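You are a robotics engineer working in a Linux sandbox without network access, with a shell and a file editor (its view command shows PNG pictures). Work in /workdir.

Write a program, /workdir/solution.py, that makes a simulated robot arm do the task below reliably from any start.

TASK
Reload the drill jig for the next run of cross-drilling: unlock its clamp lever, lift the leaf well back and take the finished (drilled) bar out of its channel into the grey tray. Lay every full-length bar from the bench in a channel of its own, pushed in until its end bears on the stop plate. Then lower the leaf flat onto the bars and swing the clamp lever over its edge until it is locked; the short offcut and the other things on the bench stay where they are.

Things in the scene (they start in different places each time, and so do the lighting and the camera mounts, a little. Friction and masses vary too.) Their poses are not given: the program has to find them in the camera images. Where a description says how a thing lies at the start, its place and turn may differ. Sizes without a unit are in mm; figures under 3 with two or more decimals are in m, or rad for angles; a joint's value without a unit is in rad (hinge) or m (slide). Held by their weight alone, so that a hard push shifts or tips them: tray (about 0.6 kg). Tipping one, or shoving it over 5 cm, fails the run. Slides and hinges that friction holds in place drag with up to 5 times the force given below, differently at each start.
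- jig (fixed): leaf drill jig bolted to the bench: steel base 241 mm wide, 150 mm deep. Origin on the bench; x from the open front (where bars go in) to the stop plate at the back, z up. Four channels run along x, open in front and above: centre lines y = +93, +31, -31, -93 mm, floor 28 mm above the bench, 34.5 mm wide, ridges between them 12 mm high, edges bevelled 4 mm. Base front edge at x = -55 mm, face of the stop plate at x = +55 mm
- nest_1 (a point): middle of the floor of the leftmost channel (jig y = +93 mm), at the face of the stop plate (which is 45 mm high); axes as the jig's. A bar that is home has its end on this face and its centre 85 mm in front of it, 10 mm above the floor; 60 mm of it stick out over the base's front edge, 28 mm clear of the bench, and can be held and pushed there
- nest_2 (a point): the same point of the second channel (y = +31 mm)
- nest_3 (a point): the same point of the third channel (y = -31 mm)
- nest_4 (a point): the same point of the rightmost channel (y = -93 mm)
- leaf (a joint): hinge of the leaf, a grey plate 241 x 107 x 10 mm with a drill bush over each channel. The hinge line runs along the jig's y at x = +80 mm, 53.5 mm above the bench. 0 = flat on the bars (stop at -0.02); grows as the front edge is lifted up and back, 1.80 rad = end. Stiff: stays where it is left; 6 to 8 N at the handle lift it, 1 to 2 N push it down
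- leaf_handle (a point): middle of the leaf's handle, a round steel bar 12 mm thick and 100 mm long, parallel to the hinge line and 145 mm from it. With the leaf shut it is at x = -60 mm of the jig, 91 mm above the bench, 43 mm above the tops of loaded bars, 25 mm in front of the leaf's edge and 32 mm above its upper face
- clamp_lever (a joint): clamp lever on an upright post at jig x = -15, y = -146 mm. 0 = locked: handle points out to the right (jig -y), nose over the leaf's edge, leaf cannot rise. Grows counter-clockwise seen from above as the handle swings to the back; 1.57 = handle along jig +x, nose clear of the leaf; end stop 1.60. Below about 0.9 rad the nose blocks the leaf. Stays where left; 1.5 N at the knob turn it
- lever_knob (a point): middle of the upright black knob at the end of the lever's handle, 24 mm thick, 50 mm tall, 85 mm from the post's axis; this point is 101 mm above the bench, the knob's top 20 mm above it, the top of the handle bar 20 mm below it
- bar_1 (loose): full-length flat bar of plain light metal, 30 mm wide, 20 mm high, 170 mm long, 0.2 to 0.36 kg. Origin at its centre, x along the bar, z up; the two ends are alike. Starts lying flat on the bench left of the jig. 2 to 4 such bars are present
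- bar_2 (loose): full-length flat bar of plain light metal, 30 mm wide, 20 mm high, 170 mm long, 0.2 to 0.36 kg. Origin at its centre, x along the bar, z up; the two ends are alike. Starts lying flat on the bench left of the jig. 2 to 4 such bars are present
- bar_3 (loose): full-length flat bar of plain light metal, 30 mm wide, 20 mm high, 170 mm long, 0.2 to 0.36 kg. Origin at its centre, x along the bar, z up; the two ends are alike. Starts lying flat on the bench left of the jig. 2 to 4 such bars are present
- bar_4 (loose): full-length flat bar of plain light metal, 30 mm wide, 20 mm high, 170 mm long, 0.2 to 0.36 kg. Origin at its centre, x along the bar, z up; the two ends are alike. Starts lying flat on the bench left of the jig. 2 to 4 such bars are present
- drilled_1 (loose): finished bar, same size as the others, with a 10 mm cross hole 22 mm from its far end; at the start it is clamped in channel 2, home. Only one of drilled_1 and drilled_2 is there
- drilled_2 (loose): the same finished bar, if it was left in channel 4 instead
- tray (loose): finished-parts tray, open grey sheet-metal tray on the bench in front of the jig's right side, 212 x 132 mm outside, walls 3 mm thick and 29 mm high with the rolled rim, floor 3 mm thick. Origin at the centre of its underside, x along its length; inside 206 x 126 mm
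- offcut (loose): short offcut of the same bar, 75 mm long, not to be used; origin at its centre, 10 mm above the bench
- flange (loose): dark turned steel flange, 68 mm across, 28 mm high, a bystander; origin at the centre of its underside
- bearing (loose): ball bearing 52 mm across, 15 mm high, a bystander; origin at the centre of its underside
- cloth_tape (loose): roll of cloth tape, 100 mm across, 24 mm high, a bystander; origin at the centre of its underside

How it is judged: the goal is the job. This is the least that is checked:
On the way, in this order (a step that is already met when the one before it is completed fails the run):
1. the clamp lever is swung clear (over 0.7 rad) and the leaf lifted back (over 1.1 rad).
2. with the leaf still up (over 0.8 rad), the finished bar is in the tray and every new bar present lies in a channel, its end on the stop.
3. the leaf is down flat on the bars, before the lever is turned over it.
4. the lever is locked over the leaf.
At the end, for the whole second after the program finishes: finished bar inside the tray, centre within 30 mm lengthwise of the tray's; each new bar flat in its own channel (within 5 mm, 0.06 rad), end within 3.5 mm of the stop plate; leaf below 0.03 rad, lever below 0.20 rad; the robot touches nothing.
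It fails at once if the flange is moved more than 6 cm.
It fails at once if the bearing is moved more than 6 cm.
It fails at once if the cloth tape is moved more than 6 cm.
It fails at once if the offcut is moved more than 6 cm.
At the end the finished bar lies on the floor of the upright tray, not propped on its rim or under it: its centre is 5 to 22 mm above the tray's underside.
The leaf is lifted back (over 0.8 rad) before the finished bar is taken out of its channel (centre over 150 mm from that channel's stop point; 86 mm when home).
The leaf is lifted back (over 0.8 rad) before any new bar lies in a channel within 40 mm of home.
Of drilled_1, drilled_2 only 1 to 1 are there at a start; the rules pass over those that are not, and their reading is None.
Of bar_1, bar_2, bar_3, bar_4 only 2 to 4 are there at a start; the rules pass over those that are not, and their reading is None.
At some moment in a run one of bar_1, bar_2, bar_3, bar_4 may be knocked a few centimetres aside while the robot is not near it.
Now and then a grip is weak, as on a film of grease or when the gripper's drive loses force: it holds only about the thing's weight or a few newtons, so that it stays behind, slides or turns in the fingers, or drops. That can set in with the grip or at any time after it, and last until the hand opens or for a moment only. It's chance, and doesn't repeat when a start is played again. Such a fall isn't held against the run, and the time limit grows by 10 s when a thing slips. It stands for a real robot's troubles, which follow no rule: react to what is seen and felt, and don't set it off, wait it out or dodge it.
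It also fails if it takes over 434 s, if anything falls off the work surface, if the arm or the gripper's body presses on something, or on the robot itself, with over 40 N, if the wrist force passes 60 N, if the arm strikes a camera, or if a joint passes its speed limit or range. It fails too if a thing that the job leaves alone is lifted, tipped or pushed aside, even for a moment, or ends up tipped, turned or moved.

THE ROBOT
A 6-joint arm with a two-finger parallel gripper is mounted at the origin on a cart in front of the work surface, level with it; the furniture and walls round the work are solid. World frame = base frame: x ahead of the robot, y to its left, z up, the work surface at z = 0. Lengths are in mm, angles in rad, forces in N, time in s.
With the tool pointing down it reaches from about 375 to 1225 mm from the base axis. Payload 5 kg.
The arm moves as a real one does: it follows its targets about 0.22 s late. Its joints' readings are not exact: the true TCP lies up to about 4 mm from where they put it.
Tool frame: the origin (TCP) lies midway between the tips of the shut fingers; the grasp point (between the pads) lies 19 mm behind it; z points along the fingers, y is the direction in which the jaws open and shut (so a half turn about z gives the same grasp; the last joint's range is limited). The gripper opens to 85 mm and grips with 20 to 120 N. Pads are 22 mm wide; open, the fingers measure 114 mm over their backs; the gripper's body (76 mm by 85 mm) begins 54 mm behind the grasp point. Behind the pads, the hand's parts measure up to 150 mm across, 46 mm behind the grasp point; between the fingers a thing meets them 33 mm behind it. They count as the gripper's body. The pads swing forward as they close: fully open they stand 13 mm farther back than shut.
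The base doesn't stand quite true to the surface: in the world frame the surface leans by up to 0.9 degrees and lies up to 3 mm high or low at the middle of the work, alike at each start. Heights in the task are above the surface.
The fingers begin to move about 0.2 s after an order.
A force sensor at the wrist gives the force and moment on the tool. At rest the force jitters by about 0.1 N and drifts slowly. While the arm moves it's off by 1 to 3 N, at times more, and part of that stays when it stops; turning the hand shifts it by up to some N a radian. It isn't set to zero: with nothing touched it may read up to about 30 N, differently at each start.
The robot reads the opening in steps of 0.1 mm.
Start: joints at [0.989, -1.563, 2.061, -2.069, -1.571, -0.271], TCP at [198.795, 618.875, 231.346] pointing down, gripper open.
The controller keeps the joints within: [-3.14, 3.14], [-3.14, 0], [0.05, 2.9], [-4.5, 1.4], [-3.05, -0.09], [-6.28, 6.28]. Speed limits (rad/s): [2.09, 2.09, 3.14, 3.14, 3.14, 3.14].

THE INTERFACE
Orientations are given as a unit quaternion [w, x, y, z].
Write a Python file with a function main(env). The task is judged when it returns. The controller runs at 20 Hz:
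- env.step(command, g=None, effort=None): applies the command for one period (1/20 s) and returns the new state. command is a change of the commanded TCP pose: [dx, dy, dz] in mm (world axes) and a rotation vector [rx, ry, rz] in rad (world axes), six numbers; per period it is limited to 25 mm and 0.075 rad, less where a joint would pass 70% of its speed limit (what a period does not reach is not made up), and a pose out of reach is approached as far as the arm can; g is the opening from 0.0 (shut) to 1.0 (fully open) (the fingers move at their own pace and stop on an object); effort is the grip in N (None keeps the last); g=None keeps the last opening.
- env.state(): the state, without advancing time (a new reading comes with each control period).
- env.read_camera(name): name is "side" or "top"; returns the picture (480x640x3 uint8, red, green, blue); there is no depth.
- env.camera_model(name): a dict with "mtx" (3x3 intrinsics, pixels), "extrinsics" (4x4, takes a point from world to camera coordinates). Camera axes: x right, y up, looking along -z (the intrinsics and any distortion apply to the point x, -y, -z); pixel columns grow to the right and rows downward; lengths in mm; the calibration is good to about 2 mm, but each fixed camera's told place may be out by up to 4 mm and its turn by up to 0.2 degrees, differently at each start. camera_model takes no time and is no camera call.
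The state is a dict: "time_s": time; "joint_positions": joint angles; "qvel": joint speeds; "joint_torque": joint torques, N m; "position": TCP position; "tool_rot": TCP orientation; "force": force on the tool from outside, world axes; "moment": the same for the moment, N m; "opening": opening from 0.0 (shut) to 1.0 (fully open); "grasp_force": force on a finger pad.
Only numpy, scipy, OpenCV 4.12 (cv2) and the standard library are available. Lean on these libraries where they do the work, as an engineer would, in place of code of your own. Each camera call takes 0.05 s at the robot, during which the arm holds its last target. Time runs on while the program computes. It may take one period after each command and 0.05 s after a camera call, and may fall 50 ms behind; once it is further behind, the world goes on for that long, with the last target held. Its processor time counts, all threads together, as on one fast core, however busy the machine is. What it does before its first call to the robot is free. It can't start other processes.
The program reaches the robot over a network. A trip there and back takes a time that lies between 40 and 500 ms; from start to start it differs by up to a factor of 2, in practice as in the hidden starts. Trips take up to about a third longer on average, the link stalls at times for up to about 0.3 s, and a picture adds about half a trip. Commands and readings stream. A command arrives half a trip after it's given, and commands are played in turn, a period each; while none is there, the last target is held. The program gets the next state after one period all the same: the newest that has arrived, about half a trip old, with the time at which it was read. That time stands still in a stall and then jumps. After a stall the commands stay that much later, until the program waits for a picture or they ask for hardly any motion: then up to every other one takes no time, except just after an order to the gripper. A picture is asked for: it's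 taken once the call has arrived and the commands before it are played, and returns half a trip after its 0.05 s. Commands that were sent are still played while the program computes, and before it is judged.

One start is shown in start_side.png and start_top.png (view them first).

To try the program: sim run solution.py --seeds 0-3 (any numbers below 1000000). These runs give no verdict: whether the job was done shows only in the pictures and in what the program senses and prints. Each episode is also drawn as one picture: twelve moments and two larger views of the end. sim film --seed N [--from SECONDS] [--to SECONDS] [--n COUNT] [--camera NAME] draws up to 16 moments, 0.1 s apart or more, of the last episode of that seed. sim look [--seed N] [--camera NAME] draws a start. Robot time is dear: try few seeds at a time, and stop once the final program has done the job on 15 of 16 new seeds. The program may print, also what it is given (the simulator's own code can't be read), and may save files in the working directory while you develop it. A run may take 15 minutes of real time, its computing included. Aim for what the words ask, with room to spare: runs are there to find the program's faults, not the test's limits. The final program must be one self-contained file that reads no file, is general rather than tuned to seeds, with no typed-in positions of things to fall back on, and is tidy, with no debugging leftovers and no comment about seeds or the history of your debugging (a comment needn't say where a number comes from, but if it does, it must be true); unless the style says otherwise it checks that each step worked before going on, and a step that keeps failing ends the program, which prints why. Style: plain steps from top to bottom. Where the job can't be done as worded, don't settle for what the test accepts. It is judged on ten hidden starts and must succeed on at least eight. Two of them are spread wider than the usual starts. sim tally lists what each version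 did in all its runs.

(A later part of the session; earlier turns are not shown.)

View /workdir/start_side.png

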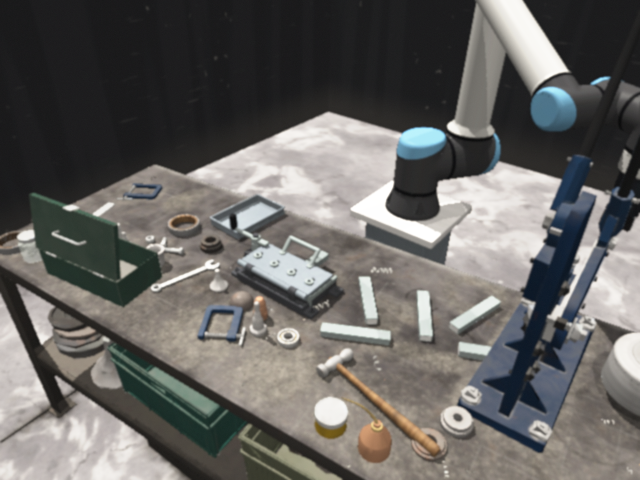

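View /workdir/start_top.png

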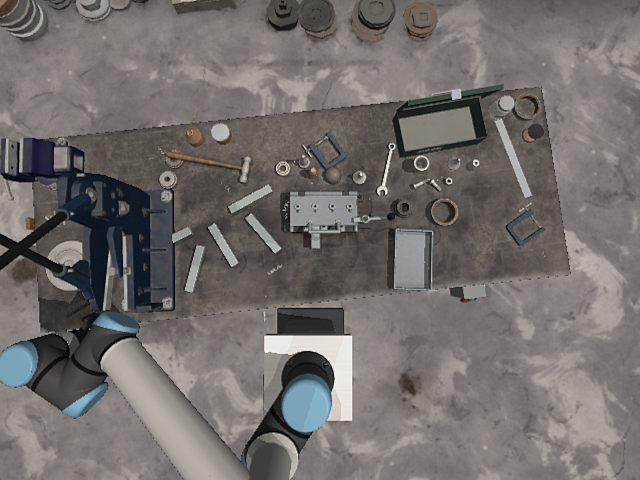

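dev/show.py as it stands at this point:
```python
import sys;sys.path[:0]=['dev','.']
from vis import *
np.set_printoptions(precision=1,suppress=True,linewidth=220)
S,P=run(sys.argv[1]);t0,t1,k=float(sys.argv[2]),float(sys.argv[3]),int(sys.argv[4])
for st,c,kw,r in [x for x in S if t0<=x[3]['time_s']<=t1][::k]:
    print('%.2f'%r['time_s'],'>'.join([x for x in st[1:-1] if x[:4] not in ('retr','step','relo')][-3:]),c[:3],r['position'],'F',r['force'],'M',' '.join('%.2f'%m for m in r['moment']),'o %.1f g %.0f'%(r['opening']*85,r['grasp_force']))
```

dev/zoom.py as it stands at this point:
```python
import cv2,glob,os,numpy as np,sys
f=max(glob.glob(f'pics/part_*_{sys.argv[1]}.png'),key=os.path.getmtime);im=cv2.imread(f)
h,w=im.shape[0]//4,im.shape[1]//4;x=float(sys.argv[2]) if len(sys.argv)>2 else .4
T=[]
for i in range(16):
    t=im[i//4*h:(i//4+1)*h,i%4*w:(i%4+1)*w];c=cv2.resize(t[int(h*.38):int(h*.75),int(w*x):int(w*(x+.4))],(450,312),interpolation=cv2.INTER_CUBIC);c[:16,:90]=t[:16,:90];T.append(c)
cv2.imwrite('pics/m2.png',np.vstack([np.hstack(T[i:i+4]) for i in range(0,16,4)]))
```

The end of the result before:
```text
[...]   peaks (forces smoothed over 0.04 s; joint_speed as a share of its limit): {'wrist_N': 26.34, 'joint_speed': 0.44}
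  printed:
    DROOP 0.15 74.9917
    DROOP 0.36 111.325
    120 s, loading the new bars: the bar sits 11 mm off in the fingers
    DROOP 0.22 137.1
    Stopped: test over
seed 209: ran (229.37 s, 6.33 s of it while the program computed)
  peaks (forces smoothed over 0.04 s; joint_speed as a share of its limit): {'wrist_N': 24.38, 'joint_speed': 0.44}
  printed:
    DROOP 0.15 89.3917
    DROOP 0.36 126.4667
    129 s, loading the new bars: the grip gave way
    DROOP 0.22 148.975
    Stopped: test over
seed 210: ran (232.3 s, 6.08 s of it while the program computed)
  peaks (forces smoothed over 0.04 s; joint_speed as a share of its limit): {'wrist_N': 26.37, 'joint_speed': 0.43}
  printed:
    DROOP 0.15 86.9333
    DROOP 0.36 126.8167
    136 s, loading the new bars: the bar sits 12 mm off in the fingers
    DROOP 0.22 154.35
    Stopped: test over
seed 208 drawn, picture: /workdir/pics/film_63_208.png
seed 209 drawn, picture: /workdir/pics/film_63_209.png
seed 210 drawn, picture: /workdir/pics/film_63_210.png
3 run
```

```bash
cd /workdir && python3 dev/show.py 209 156 173 4 | cut -c1-170; python3 dev/show.py 209 93 108 6| cut -c1-170; sim film --seed 209 --from 156 --to 171 --n 16 --camera side; python3 dev/zoom.py 209 0.3
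```

View /workdir/pics/m2.png

```text
156.00 carry:792>move:532>follow:513 [406.6 105.3  56. ] [431.1 145.6  56. ] F [ -2.9  -1.4 -12.5] M -0.30 0.48 0.06 o 27.9 g 79
156.22 carry:792>move:532>follow:513 [400.5  74.6  56.1] [416.1 139.8  55.8] F [ -1.8  -1.3 -12.6] M -0.21 0.45 0.05 o 27.9 g 79
156.44 carry:792>move:532>follow:513 [394.1  42.3  56.2] [411.3 128.4  55.8] F [ -2.   -0.3 -12.3] M -0.16 0.37 0.07 o 27.9 g 79
156.62 carry:792>move:532>follow:513 [388.7  14.7  56.3] [407.3 109.3  55.8] F [ -0.7  -1.1 -11.5] M -0.22 0.38 0.06 o 27.9 g 79
156.82 carry:792>move:532>follow:513 [385.3  -2.6  56.4] [402.   81.7  55.9] F [ -1.8  -1.  -11.8] M -0.22 0.37 0.05 o 27.9 g 79
157.00 rise:536>move:532>follow:513 [384.5  -6.7  56.9] [396.7  54.5  56. ] F [ -1.7  -2.  -12.8] M -0.27 0.38 0.05 o 27.9 g 79
157.20 rise:536>move:532>follow:513 [384.5  -6.7  68.8] [391.   25.7  56.1] F [-2.6  0.4 -9.8] M -0.31 0.40 0.07 o 27.9 g 79
157.43 rise:536>move:532>follow:513 [384.5  -6.7  87.9] [386.4   3.1  56.2] F [ -3.2  -1.1 -12.5] M -0.35 0.40 0.06 o 27.9 g 79
157.58 rise:536>move:532>follow:513 [384.5  -6.7  99.8] [384.8  -3.8  56.5] F [ -3.1  -0.6 -13.1] M -0.33 0.41 0.07 o 27.9 g 79
157.83 carry:792>move:532>follow:513 [386.9  -7.1 100.8] [384.3  -6.2  66.8] F [ -3.3  -1.2 -12.8] M -0.26 0.40 0.05 o 27.9 g 79
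158.03 carry:792>move:532>follow:513 [405.  -10.7 101. ] [384.4  -6.6  82.7] F [ -2.3   0.2 -13.2] M -0.26 0.39 0.05 o 27.9 g 79
158.22 carry:792>move:532>follow:513 [434.9 -16.6 101.4] [384.4  -6.6  95.6] F [ -2.6  -0.9 -12. ] M -0.26 0.38 0.05 o 27.9 g 79
158.34 carry:792>move:532>follow:513 [466.2 -22.8 101.8] [384.9  -6.7  98.7] F [ -2.8  -0.7 -12.1] M -0.24 0.46 0.05 o 27.9 g 79
158.62 carry:792>move:532>follow:513 [488.  -27.1 102. ] [401.1  -9.9 100.8] F [ -3.2  -0.5 -14.1] M -0.24 0.49 0.05 o 27.9 g 79
158.82 lay:844>move:532>follow:513 [493.4 -28.1 102.1] [420.2 -13.8 101.2] F [ -1.9  -1.4 -11.4] M -0.28 0.31 0.05 o 27.9 g 79
158.99 lay:844>move:532>follow:513 [493.4 -28.1 100.7] [433.8 -16.4 101.3] F [ -3.6  -0.8 -12. ] M -0.23 0.49 0.06 o 27.9 g 79
159.23 lay:844>move:532>follow:513 [493.4 -28.1  97.6] [465.7 -22.8 101.9] F [ -2.   -1.6 -11.5] M -0.26 0.32 0.05 o 27.9 g 79
159.43 lay:844>move:532>follow:513 [493.4 -28.1  93. ] [484.7 -26.5 102. ] F [ -1.6  -0.5 -12. ] M -0.28 0.26 0.05 o 27.9 g 79
159.60 lay:844>move:532>follow:513 [493.4 -28.1  87. ] [491.2 -27.7 101.6] F [ -2.3  -1.  -11.7] M -0.26 0.33 0.07 o 27.9 g 79
159.75 lay:844>move:532>follow:513 [493.4 -28.1  80. ] [492.6 -27.9 100.5] F [ -2.7  -0.6 -11.7] M -0.25 0.36 0.07 o 27.9 g 79
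160.02 lay:844>move:532>follow:513 [493.4 -28.1  72.4] [493.1 -28.   96.3] F [ -2.1  -0.3 -11.9] M -0.25 0.38 0.06 o 27.9 g 79
160.18 lay:844>move:532>follow:513 [493.4 -28.1  64.5] [493.1 -28.   92.6] F [ -3.   -0.5 -11.9] M -0.25 0.38 0.06 o 27.9 g 79
160.39 lay:844>move:532>follow:513 [493.4 -28.1  56.8] [493.1 -28.   86.1] F [ -2.5  -0.3 -11.9] M -0.26 0.38 0.06 o 27.9 g 79
160.63 lay:844>move:532>follow:513 [493.4 -28.1  49.6] [493.1 -28.   77.6] F [ -2.1  -0.  -12.6] M -0.26 0.38 0.07 o 27.9 g 79
160.83 lay:844>move:532>follow:513 [493.4 -28.1  43.3] [493.1 -28.   69.9] F [ -2.3  -0.7 -12.2] M -0.24 0.37 0.05 o 27.9 g 79
161.00 lay:844>move:532>follow:513 [493.4 -28.1  38.3] [493.1 -28.   63.4] F [ -1.8  -0.9 -11.8] M -0.24 0.39 0.04 o 27.9 g 79
161.23 lay:844>move:532>follow:513 [493.4 -28.1  34.8] [493.5 -28.2  54.9] F [-3.3 -0.5 -3.6] M -0.37 -0.16 0.06 o 27.9 g 80
161.39 lay:844>move:532>follow:513 [493.4 -28.1  33. ] [494.  -28.3  49.7] F [-0.5 -0.2 -3.1] M -0.34 -1.25 0.17 o 27.9 g 80
161.57 move:532>follow:516>settle:499 [493.4 -28.1  32.8] [493.9 -28.3  44.3] F [-5.2  0.1 -0.1] M -0.24 -0.03 0.04 o 27.9 g 80
161.82 move:532>follow:516>settle:499 [493.4 -28.1  32.8] [493.9 -28.3  38. ] F [-2.1 -2.6 -2.7] M -1.01 -0.95 -0.14 o 27.9 g 80
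161.99 move:532>follow:516>settle:499 [493.4 -28.1  32.8] [493.9 -28.3  35.4] F [-3.5  0.2 -3. ] M -0.26 -0.45 0.13 o 27.9 g 80
162.23 move:532>follow:516>settle:499 [493.4 -28.1  32.8] [493.9 -28.3  33.6] F [-2.5  0.1 -3.1] M -0.37 -0.64 0.12 o 27.9 g 80
162.40 move:532>follow:516>settle:499 [493.4 -28.1  32.8] [493.9 -28.3  33.3] F [-3.1 -0.  -2.8] M -0.34 -0.53 0.12 o 27.9 g 80
162.61 move:532>follow:516>settle:499 [493.4 -28.1  32.8] [493.9 -28.3  33.2] F [-3.4  0.3 -2.9] M -0.34 -0.50 0.12 o 27.9 g 80
162.82 move:532>follow:516>settle:499 [493.4 -28.1  32.8] [493.9 -28.3  33.2] F [-3.3  0.2 -2.7] M -0.34 -0.50 0.12 o 27.9 g 80
163.03 move:532>follow:516>settle:499 [493.4 -28.1  32.8] [493.9 -28.3  33.2] F [-3.4  0.2 -2.6] M -0.34 -0.49 0.11 o 27.9 g 80
163.23 touch:544>resting_load:460>wait:480 [493.4 -28.1  32.8] [493.9 -28.3  33.2] F [-3.1  0.2 -2.7] M -0.34 -0.49 0.11 o 27.9 g 80
163.38 load_bar:934>lay:845>touch:553 [493.4 -28.1  32.7] [493.9 -28.3  33.2] F [-3.4  0.1 -2.7] M -0.34 -0.50 0.12 o 27.9 g 80
163.62 load_bar:934>lay:845>touch:553 [493.4 -28.1  32.2] [493.9 -28.3  33.2] F [-3.3 -0.  -2.6] M -0.33 -0.50 0.12 o 27.9 g 80
163.81 load_bar:934>lay:845>touch:553 [493.4 -28.1  32. ] [493.9 -28.3  33.2] F [-3.2  0.2 -2.7] M -0.34 -0.49 0.12 o 27.9 g 80
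163.92 load_bar:934>lay:845>touch:553 [493.4 -28.1  32. ] [493.9 -28.3  33.2] F [-3.2  0.2 -2.6] M -0.33 -0.47 0.12 o 27.9 g 80
164.13 load_bar:934>lay:845>touch:553 [493.4 -28.1  31.7] [493.9 -28.3  32.9] F [-4.1  0.5 -2.1] M -0.30 -0.37 0.11 o 27.9 g 80
164.31 load_bar:934>lay:845>touch:553 [493.4 -28.1  31.4] [493.9 -28.3  32.5] F [-4.   0.1 -1.4] M -0.33 -0.43 0.11 o 27.9 g 80
164.58 load_bar:934>lay:845>touch:553 [493.4 -28.1  31.2] [493.9 -28.3  32.4] F [-4.2  0.2 -1.4] M -0.33 -0.43 0.11 o 27.9 g 80
164.79 load_bar:934>lay:845>touch:553 [493.4 -28.1  31.1] [493.9 -28.3  32.2] F [-4.2  0.2 -1.1] M -0.35 -0.45 0.11 o 27.9 g 80
164.93 load_bar:934>lay:845>touch:553 [493.4 -28.1  31. ] [493.9 -28.3  32.1] F [-4.1  0.4 -0.9] M -0.35 -0.47 0.11 o 27.9 g 80
165.22 load_bar:934>lay:845>touch:553 [493.4 -28.1  30.6] [493.9 -28.3  31.7] F [-2.2 -0.2 -3.6] M -0.41 -0.68 0.10 o 27.9 g 80
165.36 load_bar:934>lay:845>touch:553 [493.4 -28.1  30.5] [493.9 -28.3  31.6] F [-2.6 -0.2 -3.2] M -0.40 -0.64 0.10 o 27.9 g 80
165.57 load_bar:934>lay:845>touch:553 [493.4 -28.1  30.3] [493.9 -28.3  31.4] F [-2.6 -0.2 -3.2] M -0.40 -0.59 0.10 o 27.9 g 80
165.80 load_bar:934>lay:845>touch:553 [493.4 -28.1  30.1] [493.9 -28.3  31.2] F [-3.4  0.  -2.7] M -0.37 -0.49 0.11 o 27.9 g 80
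166.03 load_bar:934>lay:845>touch:553 [493.4 -28.1  29.7] [493.9 -28.3  30.8] F [-3.9 -0.1 -2.5] M -0.35 -0.43 0.11 o 27.9 g 80
166.23 load_bar:934>lay:845>touch:553 [493.4 -28.1  29.5] [493.9 -28.3  30.7] F [-4.   0.1 -1.8] M -0.34 -0.42 0.11 o 27.9 g 80
166.42 load_bar:934>lay:845>touch:553 [493.4 -28.1  29.4] [493.9 -28.3  30.5] F [-4.4  0.  -1.8] M -0.32 -0.36 0.11 o 27.9 g 80
166.63 load_bar:934>lay:845>touch:553 [493.4 -28.1  29.1] [493.9 -28.3  30.2] F [-4.5  0.  -1.2] M -0.36 -0.43 0.10 o 27.9 g 80
166.83 load_bar:934>lay:845>touch:553 [493.4 -28.1  28.9] [493.9 -28.3  30. ] F [-4.8  0.2 -0.6] M -0.36 -0.39 0.09 o 27.9 g 80
167.03 load_bar:934>lay:845>touch:553 [493.4 -28.1  28.7] [493.9 -28.4  29.8] F [-2.7  0.5 -2.6] M -0.15 -0.50 0.15 o 27.9 g 80
167.23 load_bar:934>lay:845>touch:553 [493.4 -28.1  28.4] [493.9 -28.3  29.5] F [-3.  -0.2 -2.8] M -0.37 -0.48 0.10 o 27.9 g 80
167.38 load_bar:934>lay:845>touch:553 [493.4 -28.1  28.2] [493.9 -28.3  29.4] F [-4.5  0.1  0.2] M -0.24 -0.09 0.11 o 27.9 g 81
167.51 lay:845>touch:550>settle:499 [493.9 -28.3  32.4] [494.  -28.4  29.3] F [-5.3  0.4  3.9] M -0.22 0.11 0.09 o 27.9 g 81
167.79 lay:845>touch:550>settle:499 [493.9 -28.3  32.4] [494.3 -28.5  29.3] F [-6.9  0.9 10.7] M -0.14 0.52 0.08 o 27.9 g 82
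168.01 lay:845>touch:550>settle:499 [493.9 -28.3  32.4] [494.4 -28.5  29.6] F [-0.7 -0.8 -4. ] M -0.64 -1.16 0.07 o 27.9 g 80
168.23 lay:845>touch:550>settle:499 [493.9 -28.3  32.4] [494.2 -28.5  32. ] F [-1.4 -1.1 -7.3] M -0.49 -0.54 0.05 o 27.9 g 80
168.38 load_bar:934>lay:849>fingers:567 [493.9 -28.3  30.4] [494.2 -28.4  32.4] F [-1.8 -1.  -7.7] M -0.48 -0.44 0.04 o 27.9 g 80
168.63 load_bar:934>lay:849>fingers:567 [493.9 -28.3  30.4] [494.2 -28.4  32.5] F [-1.7 -1.3 -7.7] M -0.47 -0.43 0.05 o 27.9 g 80
168.82 load_bar:934>lay:849>fingers:567 [493.9 -28.3  30.4] [494.2 -28.4  32.4] F [-2.3 -0.9 -7.3] M -0.44 -0.26 0.04 o 27.9 g 80
169.03 load_bar:934>lay:849>fingers:567 [493.9 -28.3  30.4] [494.1 -28.4  31. ] F [-2.2 -1.  -8. ] M -0.27 0.18 0.05 o 31.4 g 0
169.22 rise:536>move:532>follow:513 [493.9 -28.3  37.2] [493.9 -28.3  30.4] F [-2.5 -1.1 -8.4] M -0.26 0.21 0.04 o 44.0 g 0
169.36 rise:536>move:532>follow:513 [493.9 -28.3  83. ] [493.9 -28.3  30.4] F [-2.3 -1.2 -8.2] M -0.26 0.20 0.04 o 44.0 g 0
169.51 rise:536>move:532>follow:513 [493.9 -28.3 135. ] [493.9 -28.3  30.4] F [-2.3 -1.2 -8.3] M -0.26 0.20 0.04 o 44.0 g 0
169.81 travel:587>move:532>follow:513 [493.5 -28.8 150.1] [493.7 -28.3  33.4] F [ -3.   -0.4 -10.5] M -0.27 0.21 0.06 o 44.0 g 0
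170.01 travel:587>move:532>follow:513 [484.8 -41.2 151.7] [494.1 -28.5  61.4] F [-1.6  0.9 -8.6] M -0.28 0.22 0.06 o 44.0 g 0
170.23 travel:587>move:532>follow:513 [465.1 -68.9 155.5] [495.1 -28.8 114.8] F [-1.1 -2.  -8.9] M -0.29 0.22 0.05 o 44.0 g 0
170.43 travel:587>move:532>follow:513 [ 436.3 -109.5  160.9] [494.3 -29.1 142.2] F [-2.4 -1.  -8.4] M -0.23 0.20 0.06 o 44.0 g 0
170.64 travel:587>move:532>follow:513 [ 400.8 -159.4  167.6] [487.4 -37.9 150.2] F [-1.6 -1.1 -9.6] M -0.20 0.16 0.06 o 44.0 g 0
170.83 travel:587>move:532>follow:513 [ 362.  -214.2  175. ] [472.2 -59.6 154.1] F [-0.8  1.4 -7.6] M -0.20 0.16 0.05 o 44.0 g 0
170.99 travel:587>move:532>follow:513 [ 323.1 -268.9  182.4] [453.2 -87.  157.9] F [-2.3 -1.8 -8.6] M -0.22 0.18 0.06 o 44.0 g 0
171.23 travel:587>move:532>follow:513 [ 287.6 -318.8  189.1] [ 415.1 -141.9  165.4] F [-2.8 -0.  -9.9] M -0.24 0.19 0.05 o 44.0 g 0
171.40 travel:587>move:532>follow:513 [ 258.8 -359.5  194.5] [ 384.5 -185.6  171.1] F [-2.8  1.4 -7.8] M -0.27 0.21 0.06 o 44.0 g 0
171.64 travel:587>move:532>follow:513 [ 239.1 -387.2  198.3] [ 338.3 -251.2  179.9] F [-3.   1.1 -9.4] M -0.28 0.23 0.06 o 44.0 g 0
171.81 travel:587>move:532>follow:513 [ 230.4 -399.5  199.9] [ 307.6 -294.   185.6] F [-1.6 -0.7 -8.8] M -0.31 0.25 0.05 o 44.0 g 0
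93.00 carry:792>move:532>follow:513 [ 360.6 -127.9   55.4] [ 360.5 -128.2   55.2] F [ -2.1  -0.8 -11.2] M -0.25 0.34 0.05 o 27.9 g 79
93.28 carry:792>move:532>follow:513 [ 361.1 -125.2   55.5] [ 360.3 -128.2   55.2] F [ -2.2  -1.  -11.2] M -0.24 0.34 0.05 o 27.9 g 79
93.58 carry:792>move:532>follow:513 [ 361.7 -122.2   55.7] [ 360.4 -127.7   55.2] F [ -2.6  -0.9 -10.9] M -0.26 0.34 0.06 o 27.9 g 79
93.87 move:532>follow:516>settle:499 [ 361.9 -121.5   55.8] [ 360.8 -125.9   55.3] F [ -2.4  -0.7 -10.9] M -0.26 0.34 0.07 o 27.9 g 79
94.10 move:532>follow:516>settle:499 [ 361.9 -121.5   55.8] [ 361.2 -123.6   55.5] F [ -2.7  -1.  -11.5] M -0.25 0.34 0.05 o 27.9 g 79
94.49 carry:792>move:532>follow:513 [ 362.  -122.6   55.8] [ 361.7 -121.4   55.6] F [ -2.4  -0.8 -11.3] M -0.25 0.34 0.06 o 27.9 g 79
94.78 carry:792>move:532>follow:513 [ 363.8 -131.5   55.9] [ 361.7 -121.3   55.6] F [ -2.2  -0.9 -11.2] M -0.26 0.35 0.05 o 27.9 g 79
95.08 carry:792>move:532>follow:513 [ 369.4 -146.8   56. ] [ 361.8 -122.2   55.6] F [ -2.1  -0.7 -11.3] M -0.24 0.35 0.05 o 27.9 g 79
95.28 carry:792>move:532>follow:513 [ 379.6 -163.2   56.1] [ 362.4 -126.    55.6] F [ -3.2  -0.9 -12.2] M -0.26 0.33 0.06 o 27.9 g 79
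95.68 carry:792>move:532>follow:513 [ 391.  -175.3   56.3] [ 368.1 -143.5   55.8] F [ -0.4  -1.  -12.3] M -0.36 0.23 0.09 o 27.9 g 79
95.98 carry:792>move:532>follow:513 [ 397.8 -180.8   56.3] [ 375.3 -156.8   56. ] F [ -2.8  -0.3 -11.2] M -0.41 0.15 0.11 o 27.9 g 79
96.29 carry:792>move:532>follow:513 [ 395.1 -197.5   56.4] [ 386.5 -170.6   56.1] F [ -2.4  -0.4 -11.3] M -0.46 0.01 0.12 o 27.9 g 79
96.52 carry:792>move:532>follow:513 [ 387.5 -236.    56.5] [ 393.6 -177.3   56.2] F [ -2.6  -1.2 -11. ] M -0.44 -0.05 0.10 o 27.9 g 79
96.83 carry:792>move:532>follow:513 [ 383.1 -258.2   70.3] [ 397.1 -183.4   56.2] F [ -1.8  -0.4 -11. ] M -0.29 -0.10 0.11 o 27.9 g 79
97.17 carry:792>move:532>follow:513 [ 377.6 -286.2   88.6] [ 390.5 -221.2   56.4] F [ -2.8  -0.9 -10.6] M -0.56 -0.05 0.12 o 27.9 g 79
97.50 carry:792>move:532>follow:513 [ 377.1 -298.1   88.6] [ 385.3 -246.8   63.4] F [ -2.1   0.5 -11.2] M -0.36 -0.09 0.12 o 27.9 g 79
97.78 carry:792>move:532>follow:513 [ 377.1 -327.7   88.8] [ 379.7 -276.5   82.1] F [ -3.5  -0.6 -11.5] M -0.56 -0.06 0.11 o 27.9 g 79
98.05 carry:792>move:532>follow:513 [ 380.5 -361.4   89. ] [ 377.5 -289.5   87.9] F [ -3.3  -0.7 -11.5] M -0.38 -0.06 0.13 o 27.9 g 79
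98.38 carry:792>move:532>follow:513 [ 385.8 -386.2   89.2] [ 377.  -314.6   88.6] F [ -0.8  -0.7 -11.9] M -0.39 0.03 0.12 o 27.9 g 79
98.69 move:532>follow:516>settle:499 [ 387.8 -393.5   89.3] [ 379.  -348.    88.9] F [ -2.2  -0.8 -10.3] M -0.43 0.15 0.11 o 27.9 g 79
98.88 move:532>follow:516>settle:499 [ 387.8 -393.5   89.3] [ 381.7 -366.8   89. ] F [ -2.4  -0.  -12. ] M -0.41 0.21 0.08 o 27.9 g 79
99.22 move:532>follow:516>settle:499 [ 387.8 -393.5   89.3] [ 386.7 -389.5   89.1] F [ -2.8  -0.7 -11.6] M -0.39 0.27 0.06 o 27.9 g 79
99.60 check_balance:825>resting_load:460>wait:480 [ 387.8 -393.5   89.3] [ 387.7 -393.2   89.1] F [ -2.5  -0.9 -11.4] M -0.32 0.29 0.07 o 27.9 g 79
99.78 lay:844>move:532>follow:513 [ 387.8 -393.5   89.2] [ 387.7 -393.3   89.1] F [ -2.3  -0.8 -11.4] M -0.32 0.29 0.08 o 27.9 g 79
100.20 lay:844>move:532>follow:513 [ 387.8 -393.5   86.8] [ 387.7 -393.3   89.1] F [ -2.3  -0.8 -11.3] M -0.31 0.29 0.07 o 27.9 g 79
100.48 lay:844>move:532>follow:513 [ 387.8 -393.5   81. ] [ 387.7 -393.3   88.9] F [ -2.5  -0.7 -11.4] M -0.32 0.29 0.07 o 27.9 g 79
100.72 lay:844>move:532>follow:513 [ 387.8 -393.5   72.4] [ 387.7 -393.3   87.6] F [ -2.8  -0.9 -10.9] M -0.31 0.29 0.07 o 27.9 g 79
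101.09 lay:844>move:532>follow:513 [ 387.8 -393.5   61.7] [ 387.7 -393.3   82.5] F [ -2.4  -0.3 -11.4] M -0.31 0.29 0.07 o 27.9 g 79
101.37 lay:844>move:532>follow:513 [ 387.8 -393.5   50. ] [ 387.7 -393.3   76.4] F [ -2.8  -0.4 -11.5] M -0.31 0.29 0.08 o 27.9 g 79
101.69 lay:844>move:532>follow:513 [ 387.8 -393.5   38.2] [ 387.7 -393.3   65.9] F [ -2.   -1.7 -10.9] M -0.31 0.29 0.08 o 27.9 g 79
101.94 lay:844>move:532>follow:513 [ 387.8 -393.5   27.5] [ 387.7 -393.3   56.4] F [ -2.2  -0.9 -11.5] M -0.32 0.30 0.09 o 27.9 g 79
102.22 lay:844>move:532>follow:513 [ 387.8 -393.5   18.9] [ 387.7 -393.3   45.3] F [ -2.   -0.9 -11.6] M -0.33 0.30 0.06 o 27.9 g 79
102.49 lay:844>move:532>follow:513 [ 387.8 -393.5   13.1] [ 387.7 -393.3   35.1] F [ -2.3  -0.3 -10.5] M -0.30 0.29 0.07 o 27.9 g 79
102.86 lay:844>move:532>follow:513 [ 387.8 -393.5   10.7] [ 387.8 -393.5   23.1] F [-3.6 -0.1 -7.6] M -0.26 0.04 0.11 o 27.9 g 79
103.15 move:532>follow:516>settle:499 [ 387.8 -393.5   10.7] [ 388.1 -393.9   16.5] F [-4.9 -0.1 -0.7] M -0.16 -0.38 0.13 o 27.9 g 80
103.47 move:532>follow:516>settle:499 [ 387.8 -393.5   10.7] [ 388.1 -393.9   12.1] F [-3.5 -1.9 -2.3] M -0.64 -0.60 -0.09 o 27.9 g 80
103.80 move:532>follow:516>settle:499 [ 387.8 -393.5   10.7] [ 388.  -393.9   11.1] F [-4.8 -0.3 -1.7] M -0.18 -0.24 0.13 o 27.9 g 80
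104.03 touch:544>resting_load:460>wait:480 [ 387.8 -393.5   10.7] [ 388.  -393.9   11.1] F [-5.  -0.2 -1.7] M -0.17 -0.25 0.14 o 27.9 g 80
104.35 unload_finished_bar:917>lay:845>touch:553 [ 387.8 -393.5   10.2] [ 388.  -393.9   11. ] F [-4.8 -0.3 -1.7] M -0.17 -0.25 0.14 o 27.9 g 80
104.68 unload_finished_bar:917>lay:845>touch:553 [ 387.8 -393.5    9.9] [ 388.  -393.9   11. ] F [-4.8 -0.3 -1.8] M -0.17 -0.25 0.14 o 27.9 g 80
104.92 unload_finished_bar:917>lay:845>touch:553 [ 387.8 -393.5    9.8] [ 388.1 -393.9   10.9] F [-4.5 -0.4 -1.6] M -0.16 -0.35 0.14 o 27.9 g 80
105.28 unload_finished_bar:917>lay:845>touch:553 [ 387.8 -393.5    9.2] [ 388.1 -393.9   10.3] F [-5.  -0.3 -0.7] M -0.14 -0.33 0.15 o 27.9 g 80
105.57 unload_finished_bar:917>lay:845>touch:553 [ 387.8 -393.5    9.1] [ 388.1 -394.    10.2] F [-5.  -0.3 -0.7] M -0.12 -0.32 0.15 o 27.9 g 80
105.88 unload_finished_bar:917>lay:845>touch:553 [ 387.8 -393.5    8.6] [ 388.1 -393.9    9.7] F [-3.5 -0.7 -2.8] M -0.31 -0.44 0.08 o 27.9 g 80
106.12 unload_finished_bar:917>lay:845>touch:553 [ 387.8 -393.5    8.4] [ 388.1 -393.9    9.5] F [-4.1 -0.8 -2.3] M -0.29 -0.36 0.10 o 27.9 g 80
106.48 unload_finished_bar:917>lay:845>touch:553 [ 387.8 -393.5    8. ] [ 388.1 -393.9    9.1] F [-4.7 -0.3 -1.9] M -0.24 -0.32 0.12 o 27.9 g 80
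106.74 unload_finished_bar:917>lay:845>touch:553 [ 387.8 -393.5    7.7] [ 388.1 -393.9    8.8] F [-5.  -0.2 -1.6] M -0.22 -0.26 0.12 o 27.9 g 80
107.10 unload_finished_bar:917>lay:845>touch:553 [ 387.8 -393.5    7.3] [ 388.1 -394.     8.4] F [-4.9 -0.4 -0.9] M -0.20 -0.31 0.13 o 27.9 g 80
107.33 unload_finished_bar:917>lay:845>touch:553 [ 387.8 -393.5    7.1] [ 388.1 -394.     8.2] F [-5.2 -0.2 -0.7] M -0.19 -0.35 0.14 o 27.9 g 80
107.70 unload_finished_bar:917>lay:845>touch:553 [ 387.8 -393.5    6.8] [ 388.1 -394.1    7.9] F [-3.4 -0.1 -2.6] M -0.20 -0.44 0.16 o 27.9 g 80
108.00 unload_finished_bar:917>lay:845>touch:553 [ 387.8 -393.5    6.4] [ 388.1 -393.9    7.5] F [-3.9 -0.7 -2.4] M -0.30 -0.35 0.08 o 27.9 g 80
picture: /workdir/pics/part_5_209.png
```

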